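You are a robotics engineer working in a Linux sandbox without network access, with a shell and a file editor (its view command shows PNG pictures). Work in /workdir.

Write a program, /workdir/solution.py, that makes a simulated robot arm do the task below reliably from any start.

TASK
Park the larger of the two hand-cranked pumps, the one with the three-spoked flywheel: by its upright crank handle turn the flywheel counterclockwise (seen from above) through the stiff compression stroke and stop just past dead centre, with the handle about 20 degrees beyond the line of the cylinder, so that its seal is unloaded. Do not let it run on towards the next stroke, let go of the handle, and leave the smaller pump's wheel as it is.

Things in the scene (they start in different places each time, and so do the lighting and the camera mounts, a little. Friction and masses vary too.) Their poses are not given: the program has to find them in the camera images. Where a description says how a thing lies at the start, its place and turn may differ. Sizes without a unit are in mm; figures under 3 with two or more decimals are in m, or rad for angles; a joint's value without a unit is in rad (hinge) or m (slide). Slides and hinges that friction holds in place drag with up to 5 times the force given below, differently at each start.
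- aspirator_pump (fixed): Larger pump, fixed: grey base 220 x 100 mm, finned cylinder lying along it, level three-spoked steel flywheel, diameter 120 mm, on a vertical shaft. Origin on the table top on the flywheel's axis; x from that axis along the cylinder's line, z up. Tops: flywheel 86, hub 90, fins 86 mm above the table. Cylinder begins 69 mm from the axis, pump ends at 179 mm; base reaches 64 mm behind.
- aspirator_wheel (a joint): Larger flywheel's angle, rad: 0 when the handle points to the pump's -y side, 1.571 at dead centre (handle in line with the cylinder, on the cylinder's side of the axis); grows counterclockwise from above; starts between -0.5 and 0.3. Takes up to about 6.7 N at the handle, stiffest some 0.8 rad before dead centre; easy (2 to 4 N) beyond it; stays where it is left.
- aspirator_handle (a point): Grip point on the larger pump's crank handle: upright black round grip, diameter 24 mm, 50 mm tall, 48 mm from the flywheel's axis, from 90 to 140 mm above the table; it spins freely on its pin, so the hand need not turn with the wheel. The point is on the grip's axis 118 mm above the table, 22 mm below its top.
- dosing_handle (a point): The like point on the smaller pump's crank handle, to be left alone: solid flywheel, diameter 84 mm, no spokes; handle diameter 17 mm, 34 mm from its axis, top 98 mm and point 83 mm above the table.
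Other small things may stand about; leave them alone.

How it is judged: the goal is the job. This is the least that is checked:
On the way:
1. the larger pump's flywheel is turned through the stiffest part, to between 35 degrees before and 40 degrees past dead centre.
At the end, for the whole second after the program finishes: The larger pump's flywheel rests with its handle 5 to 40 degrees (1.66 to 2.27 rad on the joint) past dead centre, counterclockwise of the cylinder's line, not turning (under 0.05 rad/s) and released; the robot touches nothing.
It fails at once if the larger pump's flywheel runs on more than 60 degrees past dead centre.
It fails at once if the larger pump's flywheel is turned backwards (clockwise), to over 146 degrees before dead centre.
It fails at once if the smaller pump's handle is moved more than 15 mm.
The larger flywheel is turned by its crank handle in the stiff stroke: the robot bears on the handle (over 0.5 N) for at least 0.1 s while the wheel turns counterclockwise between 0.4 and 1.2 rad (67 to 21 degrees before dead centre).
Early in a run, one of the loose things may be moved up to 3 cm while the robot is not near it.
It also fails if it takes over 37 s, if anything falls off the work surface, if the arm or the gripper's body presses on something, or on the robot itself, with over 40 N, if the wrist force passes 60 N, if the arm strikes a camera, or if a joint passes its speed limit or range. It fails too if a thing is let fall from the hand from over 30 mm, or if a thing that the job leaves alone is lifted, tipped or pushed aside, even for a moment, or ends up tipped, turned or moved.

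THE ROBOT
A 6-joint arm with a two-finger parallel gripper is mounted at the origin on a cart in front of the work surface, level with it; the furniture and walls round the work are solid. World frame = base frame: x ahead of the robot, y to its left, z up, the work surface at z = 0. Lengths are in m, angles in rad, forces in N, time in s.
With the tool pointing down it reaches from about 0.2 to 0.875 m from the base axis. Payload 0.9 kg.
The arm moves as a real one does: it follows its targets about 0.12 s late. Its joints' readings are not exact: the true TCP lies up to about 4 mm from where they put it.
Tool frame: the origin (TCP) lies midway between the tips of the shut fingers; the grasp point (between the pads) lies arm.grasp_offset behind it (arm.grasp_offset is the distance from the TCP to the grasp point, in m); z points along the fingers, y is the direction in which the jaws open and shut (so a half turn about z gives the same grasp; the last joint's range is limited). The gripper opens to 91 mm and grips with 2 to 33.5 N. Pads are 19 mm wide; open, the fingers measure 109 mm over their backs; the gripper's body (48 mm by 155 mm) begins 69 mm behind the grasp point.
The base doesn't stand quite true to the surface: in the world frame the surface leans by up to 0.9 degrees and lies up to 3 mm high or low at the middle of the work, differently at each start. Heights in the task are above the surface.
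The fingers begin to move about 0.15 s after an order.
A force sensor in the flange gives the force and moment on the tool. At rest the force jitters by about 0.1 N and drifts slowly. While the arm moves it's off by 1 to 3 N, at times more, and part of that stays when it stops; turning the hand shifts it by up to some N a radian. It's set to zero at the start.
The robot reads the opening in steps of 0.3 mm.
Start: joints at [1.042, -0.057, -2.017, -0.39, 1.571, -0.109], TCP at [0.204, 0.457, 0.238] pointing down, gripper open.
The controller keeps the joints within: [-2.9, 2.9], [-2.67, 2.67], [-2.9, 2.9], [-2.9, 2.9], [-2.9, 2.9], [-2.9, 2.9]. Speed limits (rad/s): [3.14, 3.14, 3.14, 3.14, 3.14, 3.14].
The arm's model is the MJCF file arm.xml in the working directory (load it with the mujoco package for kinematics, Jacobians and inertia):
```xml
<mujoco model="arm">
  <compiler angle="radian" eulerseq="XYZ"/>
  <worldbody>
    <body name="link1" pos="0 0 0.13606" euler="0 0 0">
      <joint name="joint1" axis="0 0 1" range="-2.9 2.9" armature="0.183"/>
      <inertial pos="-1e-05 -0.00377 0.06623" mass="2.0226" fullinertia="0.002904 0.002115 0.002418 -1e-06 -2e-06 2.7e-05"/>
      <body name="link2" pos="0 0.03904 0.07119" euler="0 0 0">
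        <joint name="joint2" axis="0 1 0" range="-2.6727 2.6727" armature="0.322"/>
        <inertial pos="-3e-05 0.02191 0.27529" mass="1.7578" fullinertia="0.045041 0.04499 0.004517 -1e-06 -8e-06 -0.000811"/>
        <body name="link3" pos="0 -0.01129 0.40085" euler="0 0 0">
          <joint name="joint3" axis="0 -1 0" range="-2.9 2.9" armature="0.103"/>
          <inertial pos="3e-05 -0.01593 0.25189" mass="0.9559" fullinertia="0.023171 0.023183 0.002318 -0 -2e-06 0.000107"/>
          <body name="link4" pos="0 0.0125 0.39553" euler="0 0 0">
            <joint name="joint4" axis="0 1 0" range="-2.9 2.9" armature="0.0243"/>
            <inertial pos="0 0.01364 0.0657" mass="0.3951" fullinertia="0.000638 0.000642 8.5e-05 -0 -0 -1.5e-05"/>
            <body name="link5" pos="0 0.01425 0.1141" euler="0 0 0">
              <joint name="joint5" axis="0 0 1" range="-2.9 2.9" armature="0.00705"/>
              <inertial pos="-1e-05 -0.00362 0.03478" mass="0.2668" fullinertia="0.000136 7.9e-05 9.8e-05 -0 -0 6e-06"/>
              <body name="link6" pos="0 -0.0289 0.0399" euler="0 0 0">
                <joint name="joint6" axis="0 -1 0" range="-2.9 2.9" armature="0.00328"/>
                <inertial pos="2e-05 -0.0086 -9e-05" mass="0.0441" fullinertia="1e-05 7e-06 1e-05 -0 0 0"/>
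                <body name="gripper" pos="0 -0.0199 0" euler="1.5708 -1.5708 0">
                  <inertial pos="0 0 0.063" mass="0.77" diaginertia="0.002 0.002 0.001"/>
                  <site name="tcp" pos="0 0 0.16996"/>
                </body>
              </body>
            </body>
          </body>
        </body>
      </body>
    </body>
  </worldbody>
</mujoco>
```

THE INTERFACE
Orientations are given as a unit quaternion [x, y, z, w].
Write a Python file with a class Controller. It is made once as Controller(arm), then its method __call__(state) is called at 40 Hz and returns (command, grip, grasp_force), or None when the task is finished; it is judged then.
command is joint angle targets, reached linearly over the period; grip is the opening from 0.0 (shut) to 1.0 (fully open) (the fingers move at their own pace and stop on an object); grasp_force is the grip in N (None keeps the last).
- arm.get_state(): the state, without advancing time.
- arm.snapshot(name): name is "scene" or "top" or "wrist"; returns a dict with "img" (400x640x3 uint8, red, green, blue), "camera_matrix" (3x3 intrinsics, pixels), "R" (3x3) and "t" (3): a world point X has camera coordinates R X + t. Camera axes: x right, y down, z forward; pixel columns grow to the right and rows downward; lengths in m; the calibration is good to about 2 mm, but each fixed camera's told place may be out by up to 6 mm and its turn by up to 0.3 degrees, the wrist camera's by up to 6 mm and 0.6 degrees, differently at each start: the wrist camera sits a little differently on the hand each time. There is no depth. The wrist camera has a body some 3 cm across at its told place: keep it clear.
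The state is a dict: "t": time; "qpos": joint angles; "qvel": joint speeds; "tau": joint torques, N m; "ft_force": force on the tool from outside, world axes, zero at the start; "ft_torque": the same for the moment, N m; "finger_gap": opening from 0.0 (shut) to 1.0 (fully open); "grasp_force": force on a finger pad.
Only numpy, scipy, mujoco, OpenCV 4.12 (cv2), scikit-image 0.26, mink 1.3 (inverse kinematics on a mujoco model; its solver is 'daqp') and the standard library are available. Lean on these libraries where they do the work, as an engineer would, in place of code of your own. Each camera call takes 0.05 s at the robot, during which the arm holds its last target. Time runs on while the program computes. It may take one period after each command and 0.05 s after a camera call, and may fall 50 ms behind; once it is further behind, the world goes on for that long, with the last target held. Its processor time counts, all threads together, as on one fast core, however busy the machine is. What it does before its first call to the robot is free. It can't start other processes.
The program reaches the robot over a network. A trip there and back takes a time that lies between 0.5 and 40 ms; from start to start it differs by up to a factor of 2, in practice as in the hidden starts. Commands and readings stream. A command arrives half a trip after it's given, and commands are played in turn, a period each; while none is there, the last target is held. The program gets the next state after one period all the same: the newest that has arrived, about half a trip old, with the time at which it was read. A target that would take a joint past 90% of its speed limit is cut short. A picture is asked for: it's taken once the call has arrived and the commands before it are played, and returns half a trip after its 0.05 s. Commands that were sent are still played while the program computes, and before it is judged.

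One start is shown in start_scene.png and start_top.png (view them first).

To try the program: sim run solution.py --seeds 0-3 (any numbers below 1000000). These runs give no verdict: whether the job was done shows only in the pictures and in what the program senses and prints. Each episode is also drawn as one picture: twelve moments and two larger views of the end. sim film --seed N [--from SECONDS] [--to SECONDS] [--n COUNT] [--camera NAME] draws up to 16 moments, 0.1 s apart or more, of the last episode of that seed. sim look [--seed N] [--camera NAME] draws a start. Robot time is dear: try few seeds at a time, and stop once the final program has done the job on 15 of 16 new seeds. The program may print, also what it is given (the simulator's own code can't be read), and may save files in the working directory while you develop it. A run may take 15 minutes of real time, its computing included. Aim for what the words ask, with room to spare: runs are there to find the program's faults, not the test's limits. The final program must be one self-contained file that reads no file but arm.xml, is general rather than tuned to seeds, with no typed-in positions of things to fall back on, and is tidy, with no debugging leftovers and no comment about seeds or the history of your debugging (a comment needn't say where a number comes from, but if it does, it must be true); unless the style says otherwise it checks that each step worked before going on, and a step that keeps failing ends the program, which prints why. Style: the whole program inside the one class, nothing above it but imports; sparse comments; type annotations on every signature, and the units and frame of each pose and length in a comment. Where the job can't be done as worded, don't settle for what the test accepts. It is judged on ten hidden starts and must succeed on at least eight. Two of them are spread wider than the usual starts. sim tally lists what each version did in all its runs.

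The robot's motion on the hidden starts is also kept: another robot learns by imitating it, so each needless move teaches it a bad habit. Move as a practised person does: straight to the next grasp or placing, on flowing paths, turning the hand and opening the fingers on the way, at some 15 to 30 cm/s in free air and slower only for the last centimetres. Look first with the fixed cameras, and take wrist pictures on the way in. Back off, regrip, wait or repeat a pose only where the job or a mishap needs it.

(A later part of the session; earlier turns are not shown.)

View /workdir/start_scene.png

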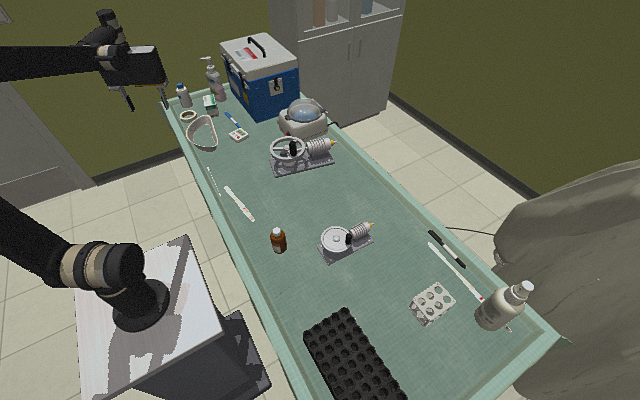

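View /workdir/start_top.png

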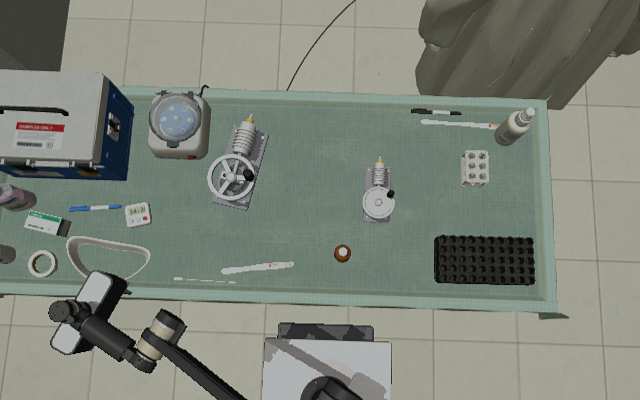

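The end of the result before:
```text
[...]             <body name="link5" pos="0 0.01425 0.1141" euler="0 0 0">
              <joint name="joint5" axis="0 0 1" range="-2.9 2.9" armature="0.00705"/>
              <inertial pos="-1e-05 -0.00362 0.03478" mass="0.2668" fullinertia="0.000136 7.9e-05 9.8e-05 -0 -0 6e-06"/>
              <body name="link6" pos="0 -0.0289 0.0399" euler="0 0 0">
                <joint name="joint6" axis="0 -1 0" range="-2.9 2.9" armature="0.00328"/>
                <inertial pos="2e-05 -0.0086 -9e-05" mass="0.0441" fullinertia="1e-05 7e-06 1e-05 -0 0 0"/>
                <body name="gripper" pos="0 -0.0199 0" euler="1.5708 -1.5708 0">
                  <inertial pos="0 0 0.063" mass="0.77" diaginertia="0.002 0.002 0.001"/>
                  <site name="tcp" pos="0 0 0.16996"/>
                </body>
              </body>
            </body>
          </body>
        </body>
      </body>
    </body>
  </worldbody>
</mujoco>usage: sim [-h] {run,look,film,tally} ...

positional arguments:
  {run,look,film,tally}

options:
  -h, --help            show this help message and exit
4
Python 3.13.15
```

```bash
cd /workdir; sim run --help; sim look --help; sim film --help; for s in 1 2 3; do sim look --seed $s; done; ls pics
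```

```text
usage: sim run [-h] [--seeds SEEDS] [--film] program

positional arguments:
  program

options:
  -h, --help     show this help message and exit
  --seeds SEEDS
  --film
usage: sim look [-h] [--seed SEED] [--camera CAMERA]

options:
  -h, --help       show this help message and exit
  --seed SEED
  --camera CAMERA
usage: sim film [-h] [--seed SEED] [--from START] [--to STOP] [--n N]
                [--camera CAMERA]

options:
  -h, --help       show this help message and exit
  --seed SEED
  --from START
  --to STOP
  --n N
  --camera CAMERA
picture: /workdir/pics/look_1.png
picture: /workdir/pics/look_2.png
picture: /workdir/pics/look_3.png
look_1.png
look_2.png
look_3.png
```

View /workdir/pics/look_1.png

View /workdir/pics/look_2.png

View /workdir/pics/look_3.png

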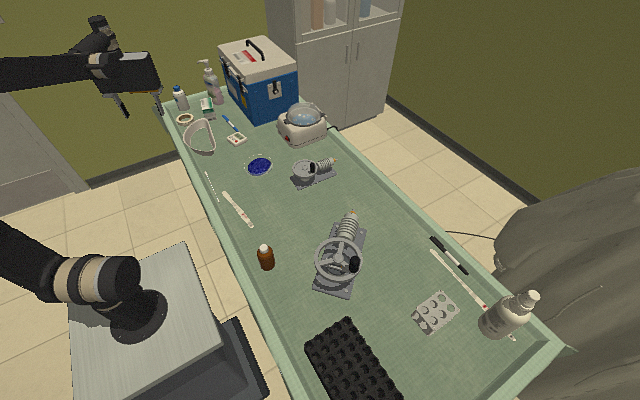

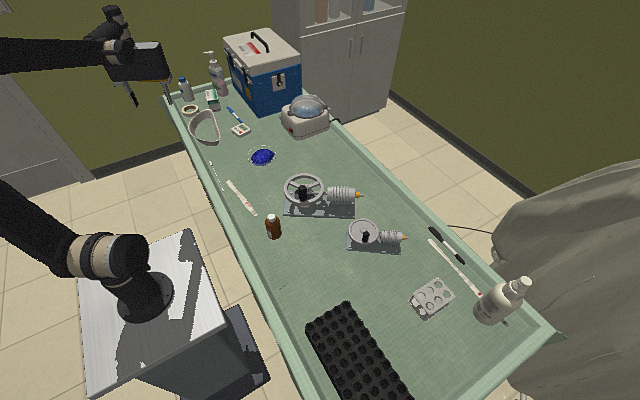

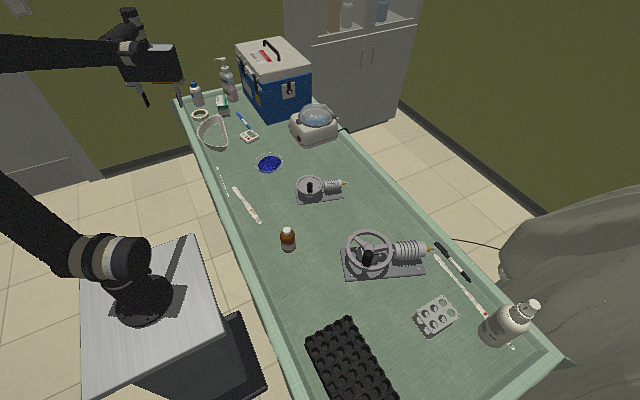

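```bash
cd /workdir; mkdir -p dev data; cat > dev/cap.py <<'E'
import numpy as np, pickle, glob
class Controller:
    def __init__(s, arm):
        d={n:arm.snapshot(n) for n in ("top","scene","wrist")}
        d['state']=arm.get_state(); d['go']=arm.grasp_offset
        k=len(glob.glob('/workdir/data/s*.pkl'))
        import time
        pickle.dump(d,open(f'/workdir/data/s{time.time_ns()}.pkl','wb'))
        print(d['state'],d['go'],[a for a in dir(arm) if a[0]!='_'])
        for n in ("top","scene","wrist"): print(n,d[n]['camera_matrix'].ravel(),-d[n]['R'].T@d[n]['t'],d[n]['R'].round(3).ravel(), d[n].keys())
    def __call__(s,st): return None
E
time sim run dev/cap.py --seeds 0-7 | cut -c1-400; ls data pics
```

```text
seed 0: ran (1.51 s)
  peaks (forces smoothed over 0.04 s; joint_speed as a share of its limit): {'wrist_N': 0.13, 'joint_speed': 0.0}
  printed:
    {'t': 0.2, 'qpos': array([ 1.04310571, -0.05488671, -2.02000028, -0.38685955,  1.57278019,
           -0.10921874]), 'qvel': array([-0.0003504 , -0.00074546, -0.00055639, -0.00084431,  0.00049777,
            0.00080135]), 'tau': array([-2.22576103e-02, -8.43202399e+00,  9.34425057e+00, -1.95492212e+00,
            6.60829498e-03,  4.18507669e-03]), 'ft_force': array([-0.43304581, -0.14127109, -0.30581295]), 'ft_torque': array([ 0.00258546, -0.00325615,  0.00404937]), 'grasp_force': 0.0, 'finger_gap': 0.9998245229216933} 0.0115 ['MotionError', 'get_state', 'grasp_offset', 'snapshot']
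    top [545.83259657   0.         320.41156425   0.         545.83259657
     196.77787831   0.           0.           1.        ] [0.25240804 0.03074103 1.38615003] [-0.005 -1.    -0.007 -0.98   0.006 -0.2    0.2    0.006 -0.98 ] dict_keys(['img', 'camera_matrix', 'R', 't'])
    scene [298.8385709    0.         316.3691844    0.         298.8385709
     195.45162016   0.           0.           1.        ] [ 0.2199681  -0.46919966  0.72739417] [ 0.857 -0.515 -0.027 -0.404 -0.637 -0.656  0.321  0.573 -0.754] dict_keys(['img', 'camera_matrix', 'R', 't'])
    wrist [336.57886534   0.         321.79041114   0.         336.57886534
     197.73253624   0.           0.           1.        ] [0.21507892 0.5259258  0.38422383] [ 0.914 -0.406 -0.002 -0.391 -0.882  0.265 -0.109 -0.241 -0.964] dict_keys(['img', 'camera_matrix', 'R', 't'])
seed 1: ran (1.52 s)
  peaks (forces smoothed over 0.04 s; joint_speed as a share of its limit): {'wrist_N': 0.01, 'joint_speed': 0.0}
  printed:
    {'t': 0.2083, 'qpos': array([ 1.04314584, -0.05488275, -2.01740665, -0.38685145,  1.57378041,
           -0.10969176]), 'qvel': array([-0.00026424,  0.00096448, -0.00017937, -0.00028865,  0.00098363,
            0.00075273]), 'tau': array([-1.10016863e-01, -8.31726788e+00,  1.04109284e+01, -1.97027951e+00,
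           -2.53136180e-02, -1.73857013e-03]), 'ft_force': array([-0.19030431,  0.00555286, -0.07057101]), 'ft_torque': array([0.01180784, 0.00358421, 0.00811293]), 'grasp_force': 0.0, 'finger_gap': 0.9998245229216933} 0.0115 ['MotionError', 'get_state', 'grasp_offset', 'snapshot']
    top [545.83259657   0.         320.41156425   0.         545.83259657
     196.77787831   0.           0.           1.        ] [0.26896756 0.03275638 1.38172829] [-0.019 -1.     0.004 -0.986  0.018 -0.165  0.164 -0.008 -0.986] dict_keys(['img', 'camera_matrix', 'R', 't'])
    scene [298.8385709    0.         316.3691844    0.         298.8385709
     195.45162016   0.           0.           1.        ] [ 0.24505725 -0.44412288  0.73494619] [ 0.854 -0.52  -0.012 -0.401 -0.642 -0.653  0.332  0.563 -0.757] dict_keys(['img', 'camera_matrix', 'R', 't'])
    wrist [336.57886534   0.         321.79041114   0.         336.57886534
     197.73253624   0.           0.           1.        ] [0.21525861 0.52646899 0.38575186] [ 0.914 -0.405 -0.003 -0.39  -0.883  0.262 -0.109 -0.238 -0.965] dict_keys(['img', 'camera_matrix', 'R', 't'])
seed 2: ran (1.52 s)
  peaks (forces smoothed over 0.04 s; joint_speed as a share of its limit): {'wrist_N': 0.13, 'joint_speed': 0.0}
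  printed:
    {'t': 0.2083, 'qpos': array([ 1.04216106, -0.05490097, -2.02002   , -0.38685204,  1.57034746,
           -0.10921586]), 'qvel': array([ 9.33492293e-05, -1.81827493e-03,  1.67264218e-03,  1.24437104e-04,
            4.53626810e-04, -4.10177423e-04]), 'tau': array([-5.74592993e-03, -8.47012075e+00,  9.32586447e+00, -1.95118272e+00,
            2.54427485e-03,  4.23921310e-04]), 'ft_force': array([-0.03637962, -0.19962463, -0.07584883]), 'ft_torque': array([ 0.0039475 ,  0.00509552, -0.00418138]), 'grasp_force': 0.0, 'finger_gap': 0.9998245229216933} 0.0115 ['MotionError', 'get_state', 'grasp_offset', 'snapshot']
    top [545.83259657   0.         320.41156425   0.         545.83259657
     196.77787831   0.           0.           1.        ] [0.2343827  0.00945494 1.40630965] [-0.029 -0.999 -0.019 -0.98   0.032 -0.198  0.198  0.013 -0.98 ] dict_keys(['img', 'camera_matrix', 'R', 't'])
    scene [298.8385709    0.         316.3691844    0.         298.8385709
     195.45162016   0.           0.           1.        ] [ 0.21317472 -0.47104852  0.73084842] [ 0.861 -0.509 -0.    -0.384 -0.65  -0.656  0.333  0.565 -0.755] dict_keys(['img', 'camera_matrix', 'R', 't'])
    wrist [336.57886534   0.         321.79041114   0.         336.57886534
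     197.73253624   0.           0.           1.        ] [0.21572127 0.5256357  0.38416687] [ 0.914 -0.406  0.    -0.392 -0.881  0.265 -0.108 -0.242 -0.964] dict_keys(['img', 'camera_matrix', 'R', 't'])
seed 3: ran (1.5 s)
  peaks (forces smoothed over 0.04 s; joint_speed as a share of its limit): {'wrist_N': 0.01, 'joint_speed': 0.0}
  printed:
    {'t': 0.1917, 'qpos': array([ 1.04045584, -0.05488757, -2.01741111, -0.38685949,  1.56765477,
           -0.10900894]), 'qvel': array([ 1.71727497e-04,  2.69853080e-04,  2.58163192e-03,  2.86529422e-05,
           -9.52297341e-05,  1.20917582e-03]), 'tau': array([ 1.21951593e-01, -8.48723127e+00,  1.03347972e+01, -1.96217701e+00,
            5.63923339e-02,  5.71269315e-03]), 'ft_force': array([ 0.47786397,  0.04599129, -0.08728463]), 'ft_torque': array([0.00379417, 0.01135789, 0.00279215]), 'grasp_force': 0.0, 'finger_gap': 0.9998245229216933} 0.0115 ['MotionError', 'get_state', 'grasp_offset', 'snapshot']
    top [545.83259657   0.         320.41156425   0.         545.83259657
     196.77787831   0.           0.           1.        ] [0.23250724 0.01762814 1.39631988] [-0.012 -1.    -0.01  -0.98   0.014 -0.198  0.198  0.007 -0.98 ] dict_keys(['img', 'camera_matrix', 'R', 't'])
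    scene [298.8385709    0.         316.3691844    0.         298.8385709
     195.45162016   0.           0.           1.        ] [ 0.21369732 -0.45491539  0.73290128] [ 0.882 -0.471  0.03  -0.334 -0.667 -0.666  0.333  0.578 -0.745] dict_keys(['img', 'camera_matrix', 'R', 't'])
    wrist [336.57886534   0.         321.79041114   0.         336.57886534
     197.73253624   0.           0.           1.        ] [0.21708993 0.52566291 0.38560152] [ 0.913 -0.408  0.003 -0.395 -0.88   0.263 -0.105 -0.241 -0.965] dict_keys(['img', 'camera_matrix', 'R', 't'])
seed 4: ran (1.54 s)
  peaks (forces smoothed over 0.04 s; joint_speed as a share of its limit): {'wrist_N': 0.01, 'joint_speed': 0.0}
  printed:
    {'t': 0.225, 'qpos': array([ 1.04311246, -0.05710665, -2.01739605, -0.38683812,  1.5731089 ,
           -0.1094089 ]), 'qvel': array([ 0.00136272, -0.00108321, -0.00119162,  0.00047958, -0.00042092,
           -0.00081928]), 'tau': array([-7.23156046e-02, -1.00272088e+01,  1.04180365e+01, -1.97592734e+00,
           -5.70793463e-03,  1.66288035e-03]), 'ft_force': array([0.25007645, 0.04018255, 0.21452542]), 'ft_torque': array([-0.00936376, -0.00061722,  0.01521379]), 'grasp_force': 0.0, 'finger_gap': 0.9998245229216933} 0.0115 ['MotionError', 'get_state', 'grasp_offset', 'snapshot']
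    top [545.83259657   0.         320.41156425   0.         545.83259657
     196.77787831   0.           0.           1.        ] [0.26615295 0.03347492 1.38054446] [-0.074 -0.997 -0.003 -0.978  0.073 -0.194  0.194 -0.012 -0.981] dict_keys(['img', 'camera_matrix', 'R', 't'])
    scene [298.8385709    0.         316.3691844    0.         298.8385709
     195.45162016   0.           0.           1.        ] [ 0.23783314 -0.43892021  0.75965432] [ 0.856 -0.517 -0.004 -0.407 -0.668 -0.623  0.319  0.535 -0.782] dict_keys(['img', 'camera_matrix', 'R', 't'])
    wrist [336.57886534   0.         321.79041114   0.         336.57886534
     197.73253624   0.           0.           1.        ] [0.2151277 0.5260958 0.3869747] [ 0.914 -0.405 -0.002 -0.391 -0.883  0.26  -0.107 -0.237 -0.966] dict_keys(['img', 'camera_matrix', 'R', 't'])
seed 5: ran (1.5 s)
  peaks (forces smoothed over 0.04 s; joint_speed as a share of its limit): {'wrist_N': 0.01, 'joint_speed': 0.0}
  printed:
    {'t': 0.1917, 'qpos': array([ 1.04312118, -0.05488958, -2.01740788, -0.38684976,  1.57358734,
           -0.10923281]), 'qvel': array([ 0.00055654, -0.00204882, -0.00050311, -0.00112051,  0.00131107,
            0.00213006]), 'tau': array([-3.74239216e-02, -8.49214671e+00,  1.03259098e+01, -1.96004409e+00,
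           -5.79553049e-03, -6.15244579e-03]), 'ft_force': array([0.37445625, 0.03173307, 0.07656559]), 'ft_torque': array([0.00736233, 0.00984026, 0.00419808]), 'grasp_force': 0.0, 'finger_gap': 0.9998245229216933} 0.0115 ['MotionError', 'get_state', 'grasp_offset', 'snapshot']
    top [545.83259657   0.         320.41156425   0.         545.83259657
     196.77787831   0.           0.           1.        ] [0.22882679 0.0119043  1.40460076] [-0.037 -0.999 -0.016 -0.978  0.04  -0.207  0.207  0.008 -0.978] dict_keys(['img', 'camera_matrix', 'R', 't'])
    scene [298.8385709    0.         316.3691844    0.         298.8385709
     195.45162016   0.           0.           1.        ] [ 0.22688079 -0.44481333  0.72322205] [ 0.839 -0.544 -0.017 -0.41  -0.61  -0.678  0.359  0.576 -0.734] dict_keys(['img', 'camera_matrix', 'R', 't'])
    wrist [336.57886534   0.         321.79041114   0.         336.57886534
     197.73253624   0.           0.           1.        ] [0.21531291 0.52645144 0.38574428] [ 0.914 -0.406 -0.003 -0.391 -0.882  0.262 -0.109 -0.239 -0.965] dict_keys(['img', 'camera_matrix', 'R', 't'])
seed 6: ran (1.53 s)
  peaks (forces smoothed over 0.04 s; joint_speed as a share of its limit): {'wrist_N': 0.01, 'joint_speed': 0.0}
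  printed:
    {'t': 0.225, 'qpos': array([ 1.04314215, -0.05489244, -2.01739686, -0.38687038,  1.57379656,
           -0.10959416]), 'qvel': array([-0.00217464,  0.00118933,  0.00172034,  0.00084379,  0.00226274,
           -0.00242002]), 'tau': array([-1.01590065e-01, -8.34850616e+00,  1.03937289e+01, -1.97050032e+00,
           -3.11620376e-02, -1.83260343e-03]), 'ft_force': array([0.12367382, 0.12851671, 0.17196909]), 'ft_torque': array([-0.00792591, -0.00118827,  0.00211149]), 'grasp_force': 0.0, 'finger_gap': 0.9998245229216933} 0.0115 ['MotionError', 'get_state', 'grasp_offset', 'snapshot']
    top [545.83259657   0.         320.41156425   0.         545.83259657
     196.77787831   0.           0.           1.        ] [0.25127889 0.00761438 1.41149677] [ 0.024 -1.    -0.003 -0.983 -0.023 -0.182  0.181  0.007 -0.983] dict_keys(['img', 'camera_matrix', 'R', 't'])
    scene [298.8385709    0.         316.3691844    0.         298.8385709
     195.45162016   0.           0.           1.        ] [ 0.24560003 -0.43721086  0.75810657] [ 0.851 -0.524 -0.023 -0.414 -0.645 -0.642  0.322  0.556 -0.766] dict_keys(['img', 'camera_matrix', 'R', 't'])
    wrist [336.57886534   0.         321.79041114   0.         336.57886534
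     197.73253624   0.           0.           1.        ] [0.21526785 0.52646777 0.38575169] [ 0.914 -0.405 -0.003 -0.39  -0.883  0.262 -0.109 -0.238 -0.965] dict_keys(['img', 'camera_matrix', 'R', 't'])
seed 7: ran (1.52 s)
  peaks (forces smoothed over 0.04 s; joint_speed as a share of its limit): {'wrist_N': 0.01, 'joint_speed': 0.0}
  printed:
    {'t': 0.2083, 'qpos': array([ 1.04048959, -0.05488939, -2.0174099 , -0.3868435 ,  1.56844814,
           -0.10926448]), 'qvel': array([-8.59743436e-04, -6.80495569e-04,  5.74319650e-04, -6.55285120e-05,
            1.04052110e-03,  6.89212208e-04]), 'tau': array([ 1.93775061e-02, -8.51770862e+00,  1.03189162e+01, -1.95867095e+00,
           -1.21147709e-03, -2.66656424e-03]), 'ft_force': array([-0.11328812, -0.07253708,  0.04423674]), 'ft_torque': array([-0.00824914, -0.00784626,  0.00365387]), 'grasp_force': 0.0, 'finger_gap': 0.9998245229216933} 0.0115 ['MotionError', 'get_state', 'grasp_offset', 'snapshot']
    top [545.83259657   0.         320.41156425   0.         545.83259657
     196.77787831   0.           0.           1.        ] [0.24347614 0.02379447 1.37523754] [-0.016 -1.     0.012 -0.981  0.013 -0.192  0.191 -0.015 -0.981] dict_keys(['img', 'camera_matrix', 'R', 't'])
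    scene [298.8385709    0.         316.3691844    0.         298.8385709
     195.45162016   0.           0.           1.        ] [ 0.20076798 -0.46524488  0.71907232] [ 0.829 -0.56  -0.012 -0.415 -0.599 -0.685  0.376  0.573 -0.729] dict_keys(['img', 'camera_matrix', 'R', 't'])
    wrist [336.57886534   0.         321.79041114   0.         336.57886534
     197.73253624   0.           0.           1.        ] [0.21699927 0.52570821 0.38561681] [ 0.913 -0.408  0.002 -0.394 -0.881  0.263 -0.105 -0.241 -0.965] dict_keys(['img', 'camera_matrix', 'R', 't'])
8 run
data:
s1799216696740549471.pkl
s1799216696748952878.pkl
s1799216698115012029.pkl
s1799216699429176715.pkl
s1799216708242036583.pkl
s1799216709301843664.pkl
s1799216710220895422.pkl
s1799216712026952760.pkl

pics:
look_1.png
look_2.png
look_3.png

real	0m23.426s
user	0m0.059s
sys	0m0.029s
```

```bash
cd /workdir; cat > dev/v.py <<'E'
import pickle,glob,cv2,numpy as np
fs=sorted(glob.glob('data/s*.pkl'))
ims=[];
for f in fs:
    d=pickle.load(open(f,'rb'))
    ims.append(cv2.resize(d['top']['img'][80:300,170:490,::-1],None,fx=2,fy=2,interpolation=cv2.INTER_CUBIC))
cv2.imwrite('pics/a.png',np.vstack([np.hstack(ims[i:i+2]) for i in range(0,8,2)]))
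cv2.imwrite('pics/b.png',d['wrist']['img'][...,::-1])
E
python dev/v.py
```

View /workdir/pics/a.png

View /workdir/pics/b.png

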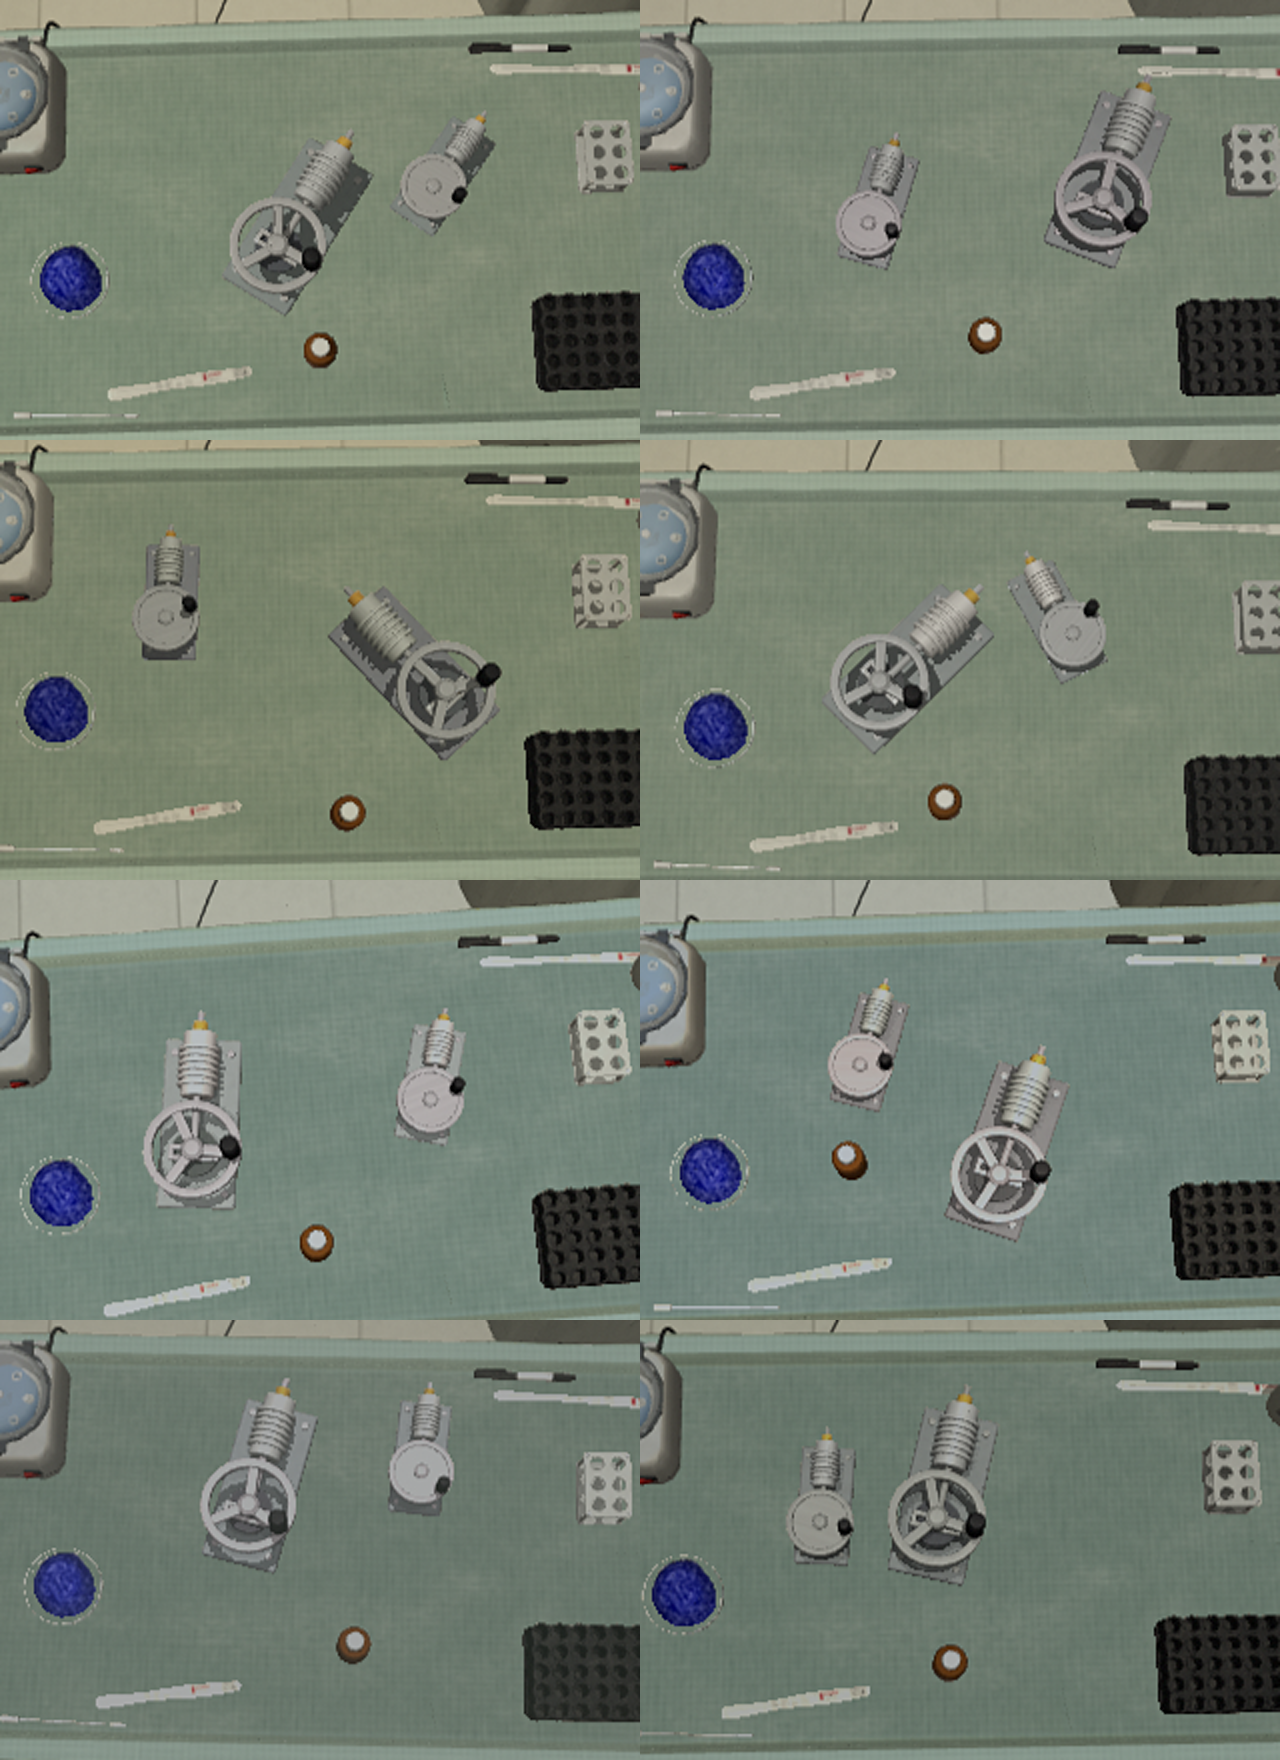

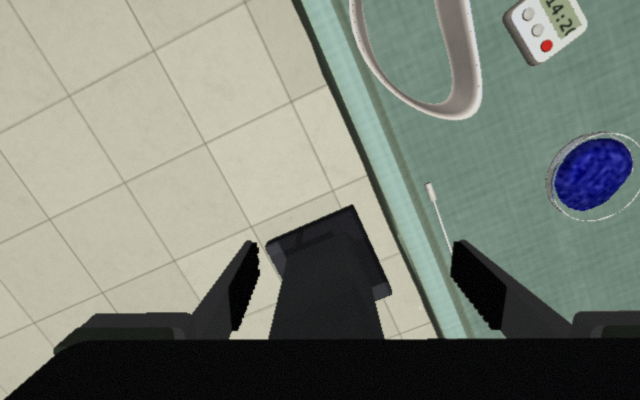

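```bash
cd /workdir; cat > dev/v2.py <<'E'
import pickle,glob,cv2,numpy as np, mujoco
fs=sorted(glob.glob('data/s*.pkl'))
m=mujoco.MjModel.from_xml_path('arm.xml');D=mujoco.MjData(m)
ims=[];r=[]
def rect(c,z,x0,y0,n,s):
    H=c['camera_matrix']@np.c_[c['R'][:,:2],c['R'][:,2]*z+c['t']]@np.array([[s,0,x0],[0,s,y0],[0,0,1]])
    return cv2.warpPerspective(c['img'],H,n,flags=cv2.INTER_CUBIC|cv2.WARP_INVERSE_MAP)
for f in fs:
    d=pickle.load(open(f,'rb'))
    D.qpos[:]=d['state']['qpos'];mujoco.mj_kinematics(m,D);R=D.site_xmat[0].reshape(3,3);p=D.site_xpos[0]
    w=d['wrist'];print((R.T@(-w['R'].T@w['t']-p)).round(4),(w['R']@R).round(3).ravel())
    im=w['img'][...,::-1]
    g=(255*(np.hstack([im[225:345,185:285],im[225:345,435:535]])/255)**.6).astype('u1')
    ims.append(cv2.resize(g,None,fx=3,fy=3,interpolation=cv2.INTER_NEAREST))
    I=rect(d['top'],.086,.15,-.6,(375,600),.002)
    g=I[...,0].astype('f4')
    yy,xx=np.mgrid[-35:36,-35:36]*2.;rr=np.hypot(xx,yy)
    a=(abs(rr-55)<3.5).astype('f4');b=((abs(rr-65)<3)|(abs(rr-44)<3)).astype('f4')
    S=cv2.filter2D(np.log(g+30),-1,a/a.sum()-b/b.sum())
    from skimage.feature import peak_local_max
    pk=peak_local_max(S,min_distance=10,num_peaks=4)
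    print('   ',[(round(.15+.002*x,3),round(-.6+.002*y,3),round(float(S[y,x]),2)) for y,x in pk.tolist()])
print(R)
cv2.imwrite('pics/a.png',np.vstack([np.hstack(ims[i:i+2]) for i in range(0,8,2)]))
E
python dev/v2.py
```

View /workdir/pics/a.png

```text
[ 0.0683 -0.017  -0.149 ] [ 0.001  1.    -0.    -0.966  0.001 -0.258 -0.258  0.001  0.966]
    [(0.492, 0.058, 0.24), (0.742, 0.546, 0.2), (0.21, 0.482, 0.18), (0.45, 0.324, 0.17)]
[ 0.0683 -0.017  -0.149 ] [ 0.001  1.    -0.    -0.966  0.001 -0.258 -0.258  0.001  0.966]
    [(0.54, -0.174, 0.34), (0.202, -0.072, 0.19), (0.604, 0.556, 0.17), (0.202, 0.084, 0.17)]
[ 0.0683 -0.017  -0.149 ] [ 0.001  1.    -0.    -0.966  0.001 -0.258 -0.258  0.001  0.966]
    [(0.464, -0.152, 0.29), (0.728, 0.546, 0.21), (0.2, 0.572, 0.19), (0.69, 0.414, 0.17)]
[ 0.0683 -0.017  -0.149 ] [ 0.001  1.    -0.    -0.966  0.001 -0.258 -0.258  0.001  0.966]
    [(0.51, 0.114, 0.26), (0.742, 0.546, 0.18), (0.45, 0.324, 0.16), (0.702, 0.41, 0.16)]
[ 0.0683 -0.017  -0.149 ] [ 0.001  1.    -0.    -0.966  0.001 -0.258 -0.258  0.001  0.966]
    [(0.49, 0.152, 0.29), (0.69, 0.408, 0.17), (0.6, 0.552, 0.17), (0.228, 0.532, 0.16)]
[ 0.0683 -0.017  -0.149 ] [ 0.001  1.    -0.    -0.966  0.001 -0.258 -0.258  0.001  0.966]
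    [(0.432, -0.044, 0.36), (0.174, 0.47, 0.19), (0.694, 0.406, 0.18), (0.606, 0.552, 0.16)]
[ 0.0683 -0.017  -0.149 ] [ 0.001  1.    -0.    -0.966  0.001 -0.258 -0.258  0.001  0.966]
    [(0.558, 0.086, 0.35), (0.194, 0.572, 0.15), (0.234, 0.536, 0.15), (0.694, 0.408, 0.15)]
[ 0.0683 -0.017  -0.149 ] [ 0.001  1.    -0.    -0.966  0.001 -0.258 -0.258  0.001  0.966]
    [(0.542, 0.008, 0.36), (0.736, 0.546, 0.2), (0.18, 0.464, 0.17), (0.696, 0.412, 0.16)]
[[ 4.08708898e-01  9.12664691e-01 -4.46314462e-04]
 [ 9.12650508e-01 -4.08705185e-01 -5.39650816e-03]
 [-5.10761348e-03  1.79827178e-03 -9.99985339e-01]]
```

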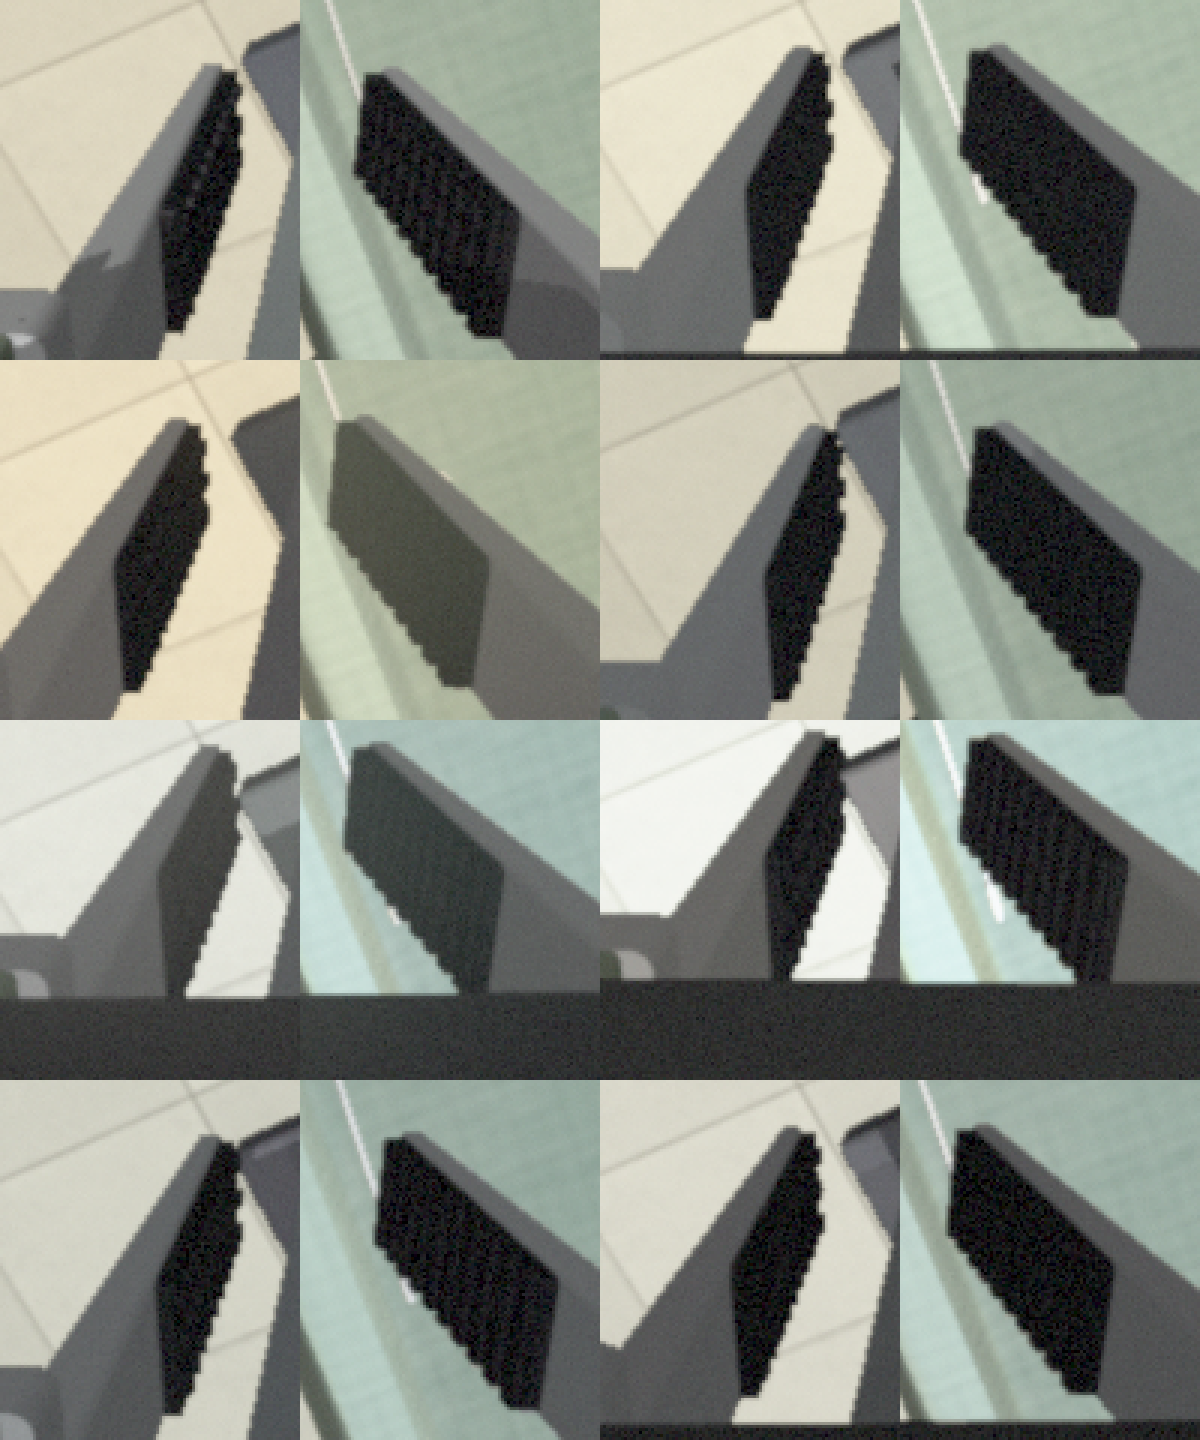

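```bash
cd /workdir; cat > dev/hover.py <<'E'
import numpy as np, pickle, time, cv2, mujoco, mink
from scipy.ndimage import map_coordinates, gaussian_filter
class Controller:
    def __init__(s, arm):
        s.arm=arm
        s.m=mujoco.MjModel.from_xml_path('arm.xml'); s.c=mink.Configuration(s.m)
        s.task=mink.FrameTask('tcp','site',1.,1.)
        s.g=s.run()
    def __call__(s,st):
        s.st=st
        return next(s.g,None)
    def ik(s,p,yaw):
        c,n=np.cos(yaw),np.sin(yaw)
        s.task.set_target(mink.SE3.from_rotation_and_translation(mink.SO3.from_matrix(np.array([[c,n,0],[n,-c,0],[0,0,-1.]])),p))
        for _ in range(3): s.c.integrate_inplace(mink.solve_ik(s.c,[s.task],1.,'daqp',1e-6,limits=[]),1.)
        return s.c.q.copy()
    def run(s):
        d={n:s.arm.snapshot(n) for n in ("top","scene","wrist")}; d['state']=s.st
        c=d['top']
        H=c['camera_matrix']@np.c_[c['R'][:,:2],c['R'][:,2]*.086+c['t']]@np.array([[.002,0,.15],[0,.002,-.6],[0,0,1]])
        g=cv2.warpPerspective(c['img'],H,(375,600),flags=cv2.INTER_CUBIC|cv2.WARP_INVERSE_MAP)[...,0].astype('f4')
        yy,xx=np.mgrid[-35:36,-35:36]*2.;rr=np.hypot(xx,yy)
        a=(abs(rr-55)<3.5).astype('f4');b=((abs(rr-65)<3)|(abs(rr-44)<3)).astype('f4')
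        S=cv2.filter2D(np.log(g+30),-1,a/a.sum()-b/b.sum()); y,x=np.unravel_index(S.argmax(),S.shape)
        C=np.array([.15+.002*x,-.6+.002*y]); A=np.radians(np.arange(-180,180))
        def ring(f,r,z):
            P=np.c_[C[0]+r*np.cos(A),C[1]+r*np.sin(A),A*0+z]; u=(P@c['R'].T+c['t'])@c['camera_matrix'].T
            return map_coordinates(gaussian_filter(f,1.5),[u[:,1]/u[:,2],u[:,0]/u[:,2]],order=1)
        I=c['img'].astype('f4')
        hd=A[ring(I[...,0]-I[...,2],.16,.06).argmax()]; ha=A[ring(I[...,1],.048,.13).argmin()]
        print(C,hd,ha-hd+1.571); d['coarse']=(C,hd,ha)
        s.c.update(s.st['qpos']); T=s.c.get_transform_frame_to_world('tcp','site'); p0=T.translation(); R=T.rotation().as_matrix(); y0=np.arctan2(R[1,0],R[0,0])
        p1=np.r_[C+.048*np.array([np.cos(ha),np.sin(ha)]),.19]; y1=hd-.8
        if y1<-1.3: y1+=np.pi
        d['w']=[]; log=[]
        for i in range(1,111):
            u=min(i/90,1);u=u**3*(10-15*u+6*u*u)
            q=s.ik(p0+(p1-p0)*u,y0+(y1-y0)*u); log.append((s.st,q))
            yield q,1.,None
            if i in(72,110): d['w'].append(s.arm.snapshot('wrist'))
        d['log']=log
        pickle.dump(d,open(f'/workdir/data/h{time.time_ns()}.pkl','wb'))
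E
sim run dev/hover.py --seeds 1-4; cat > dev/v3.py <<'E'
import pickle,glob,cv2,numpy as np
ds=[pickle.load(open(f,'rb')) for f in sorted(glob.glob('data/h*.pkl'))]
cv2.imwrite('pics/a.png',np.vstack([np.hstack([w['img'][...,::-1] for w in d['w']]) for d in ds]))
E
python dev/v3.py
```

View /workdir/pics/a.png

```text
seed 1: ran (4.43 s)
  peaks (forces smoothed over 0.04 s; joint_speed as a share of its limit): {'wrist_N': 1.75, 'joint_speed': 0.51}
  printed:
    [ 0.464 -0.152] 0.7155849933176751 -0.5233951023931953
seed 2: ran (4.42 s)
  peaks (forces smoothed over 0.04 s; joint_speed as a share of its limit): {'wrist_N': 0.47, 'joint_speed': 0.13}
  printed:
    [0.276 0.598] 1.9722220547535925 -0.34886217719376256
seed 3: ran (4.38 s)
  peaks (forces smoothed over 0.04 s; joint_speed as a share of its limit): {'wrist_N': 1.76, 'joint_speed': 0.5}
  printed:
    [ 0.54  -0.174] -0.3839724354387525 -0.680474735072685
seed 4: ran (4.46 s)
  peaks (forces smoothed over 0.04 s; joint_speed as a share of its limit): {'wrist_N': 1.09, 'joint_speed': 0.29}
  printed:
    [0.49  0.152] -0.10471975511965978 -0.22668912955415954
seed 1 drawn, picture: /workdir/pics/film_12_1.png
seed 2 drawn, picture: /workdir/pics/film_12_2.png
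seed 3 drawn, picture: /workdir/pics/film_12_3.png
seed 4 drawn, picture: /workdir/pics/film_12_4.png
4 run
```

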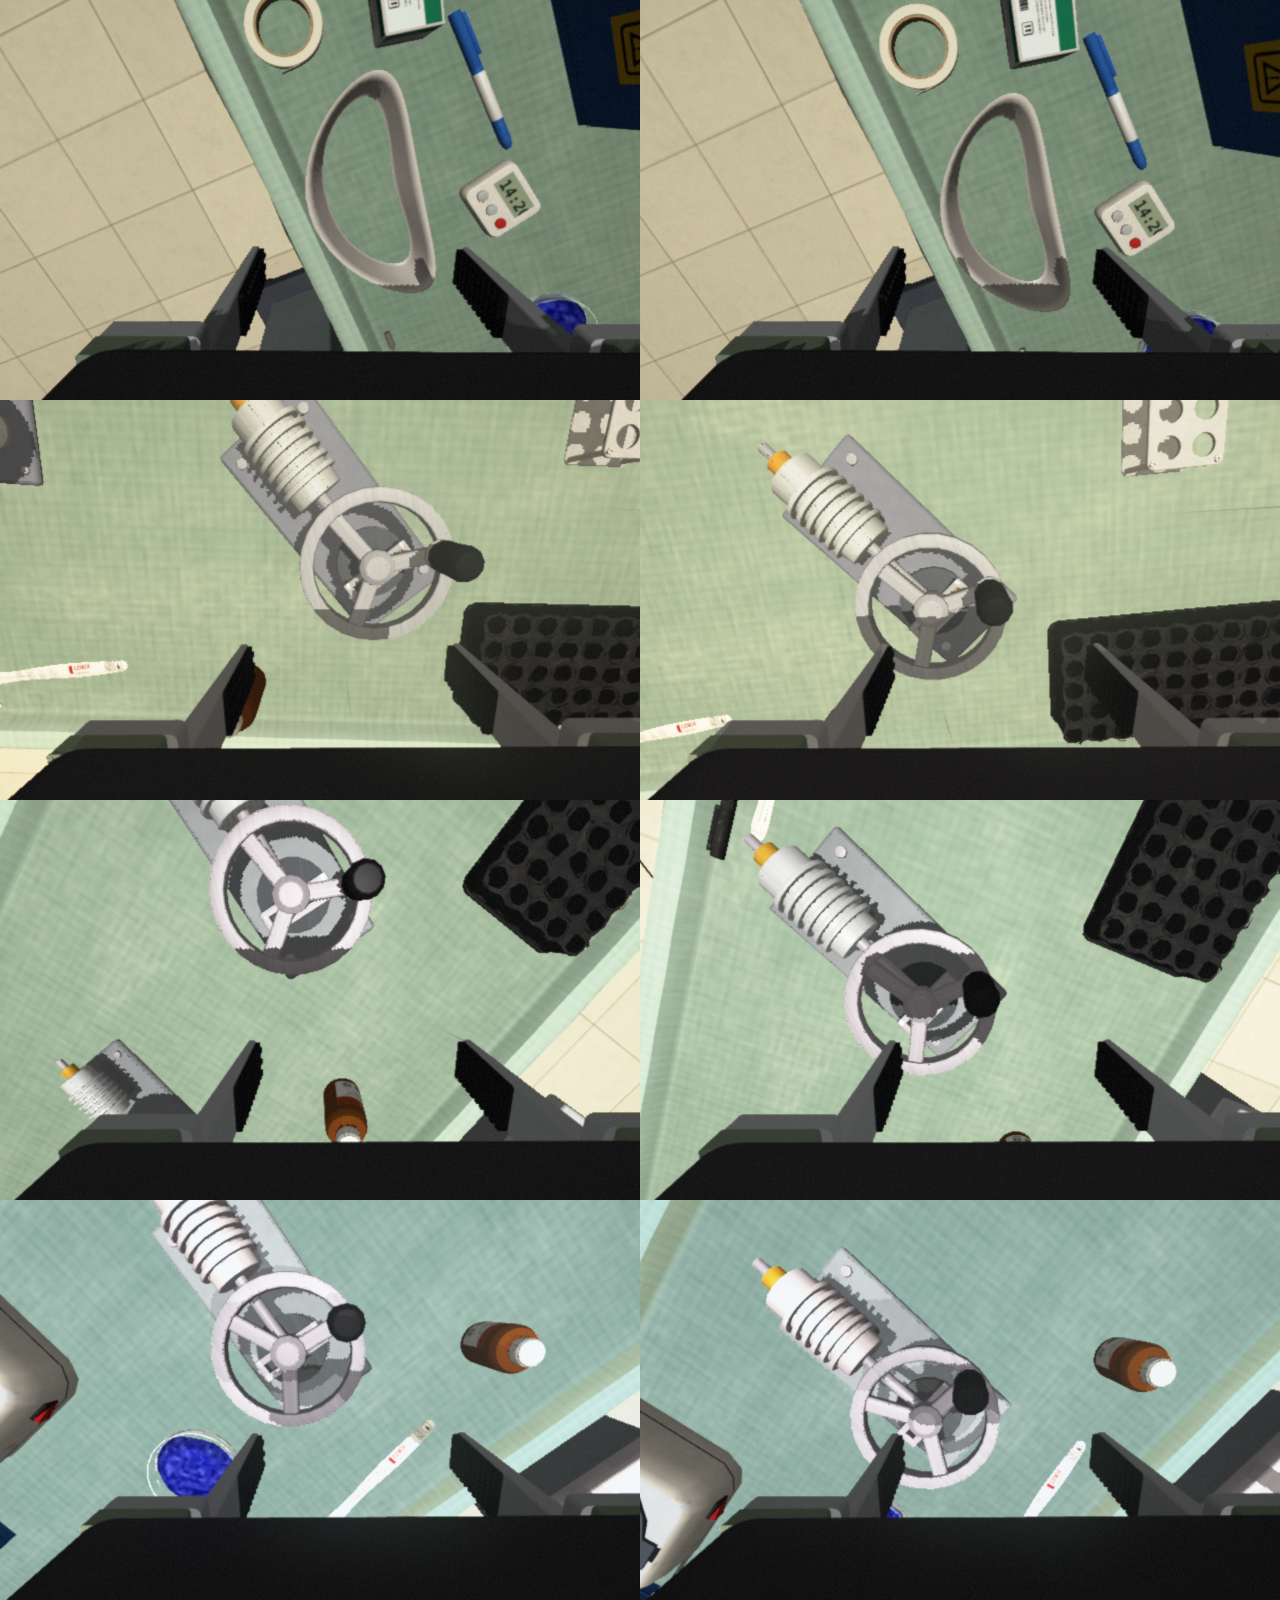

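```bash
cd /workdir; cat > dev/v4.py <<'E'
import pickle,glob,cv2,numpy as np
ds=[pickle.load(open(f,'rb')) for f in sorted(glob.glob('data/h*.pkl'))][1:]
rows=[]
for d in ds:
    C,hd,ha=d['coarse'];r=[]
    for c in (d['w'][1],d['top']):
        s=.0004;R=np.array([[np.cos(hd),-np.sin(hd)],[np.sin(hd),np.cos(hd)]])
        A=np.eye(3);A[:2,:2]=R@np.diag([s,-s]);A[:2,2]=C+R@[-.09,.09]
        H=c['camera_matrix']@np.c_[c['R'][:,:2],c['R'][:,2]*.086+c['t']]@A
        r.append(cv2.warpPerspective(c['img'][...,::-1],H,(750,450),flags=cv2.INTER_CUBIC|cv2.WARP_INVERSE_MAP))
    rows.append(np.hstack(r))
    # nozzle triangulation
    rays=[]
    for c in (d['w'][1],d['top'],d['scene']):
        I=c['img'].astype('f4');P=np.r_[C+.16*np.array([np.cos(hd),np.sin(hd)]),.06];u=c['camera_matrix']@(c['R']@P+c['t']);u=u[:2]/u[2]
        yy,xx=np.mgrid[:400,:640];w=np.clip(I[...,0]-I[...,2]-50,0,None)*(np.hypot(xx-u[0],yy-u[1])<30)
        px=np.array([(w*xx).sum(),(w*yy).sum(),w.sum()])/w.sum();v=c['R'].T@np.linalg.solve(c['camera_matrix'],px);rays.append((-c['R'].T@c['t'],v/np.linalg.norm(v)))
    M=sum(np.eye(3)-np.outer(v,v) for o,v in rays);X=np.linalg.solve(M,sum((np.eye(3)-np.outer(v,v))@o for o,v in rays));print(R.T@(X[:2]-C),X[2])
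    L=d['log'];print([round(l[0]['t'],3) for l in L[:4]+L[69:78]]); print((L[-1][0]['qpos']-L[-1][1]).round(4),L[-1][0]['ft_force'])
cv2.imwrite('pics/a.png',np.vstack(rows))
E
python dev/v4.py
```

View /workdir/pics/a.png

```text
[ 0.16235153 -0.00466128] 0.061629968786655165
[0.0, 0.233, 0.258, 0.283, 1.933, 1.958, 1.983, 2.008, 2.117, 2.142, 2.167, 2.192, 2.217]
[-0.0001 -0.0001 -0.0001  0.     -0.0003  0.0004] [-7.85402287  0.98385212 -0.40557104]
[0.15886236 0.00117037] 0.07153187378351183
[0.0, 0.217, 0.242, 0.267, 1.917, 1.942, 1.967, 1.992, 2.083, 2.108, 2.133, 2.158, 2.183]
[ 0.0018 -0.0001 -0.0001  0.0001  0.0048 -0.0002] [-1.3947634  -4.10580919 -0.3437772 ]
[ 0.16149368 -0.00174714] 0.07183441597707488
[0.0, 0.25, 0.275, 0.3, 1.95, 1.975, 2.0, 2.025, 2.133, 2.158, 2.183, 2.208, 2.233]
[-0.0004 -0.     -0.      0.     -0.0003  0.0003] [2.94710146 8.40013256 0.23465215]
```

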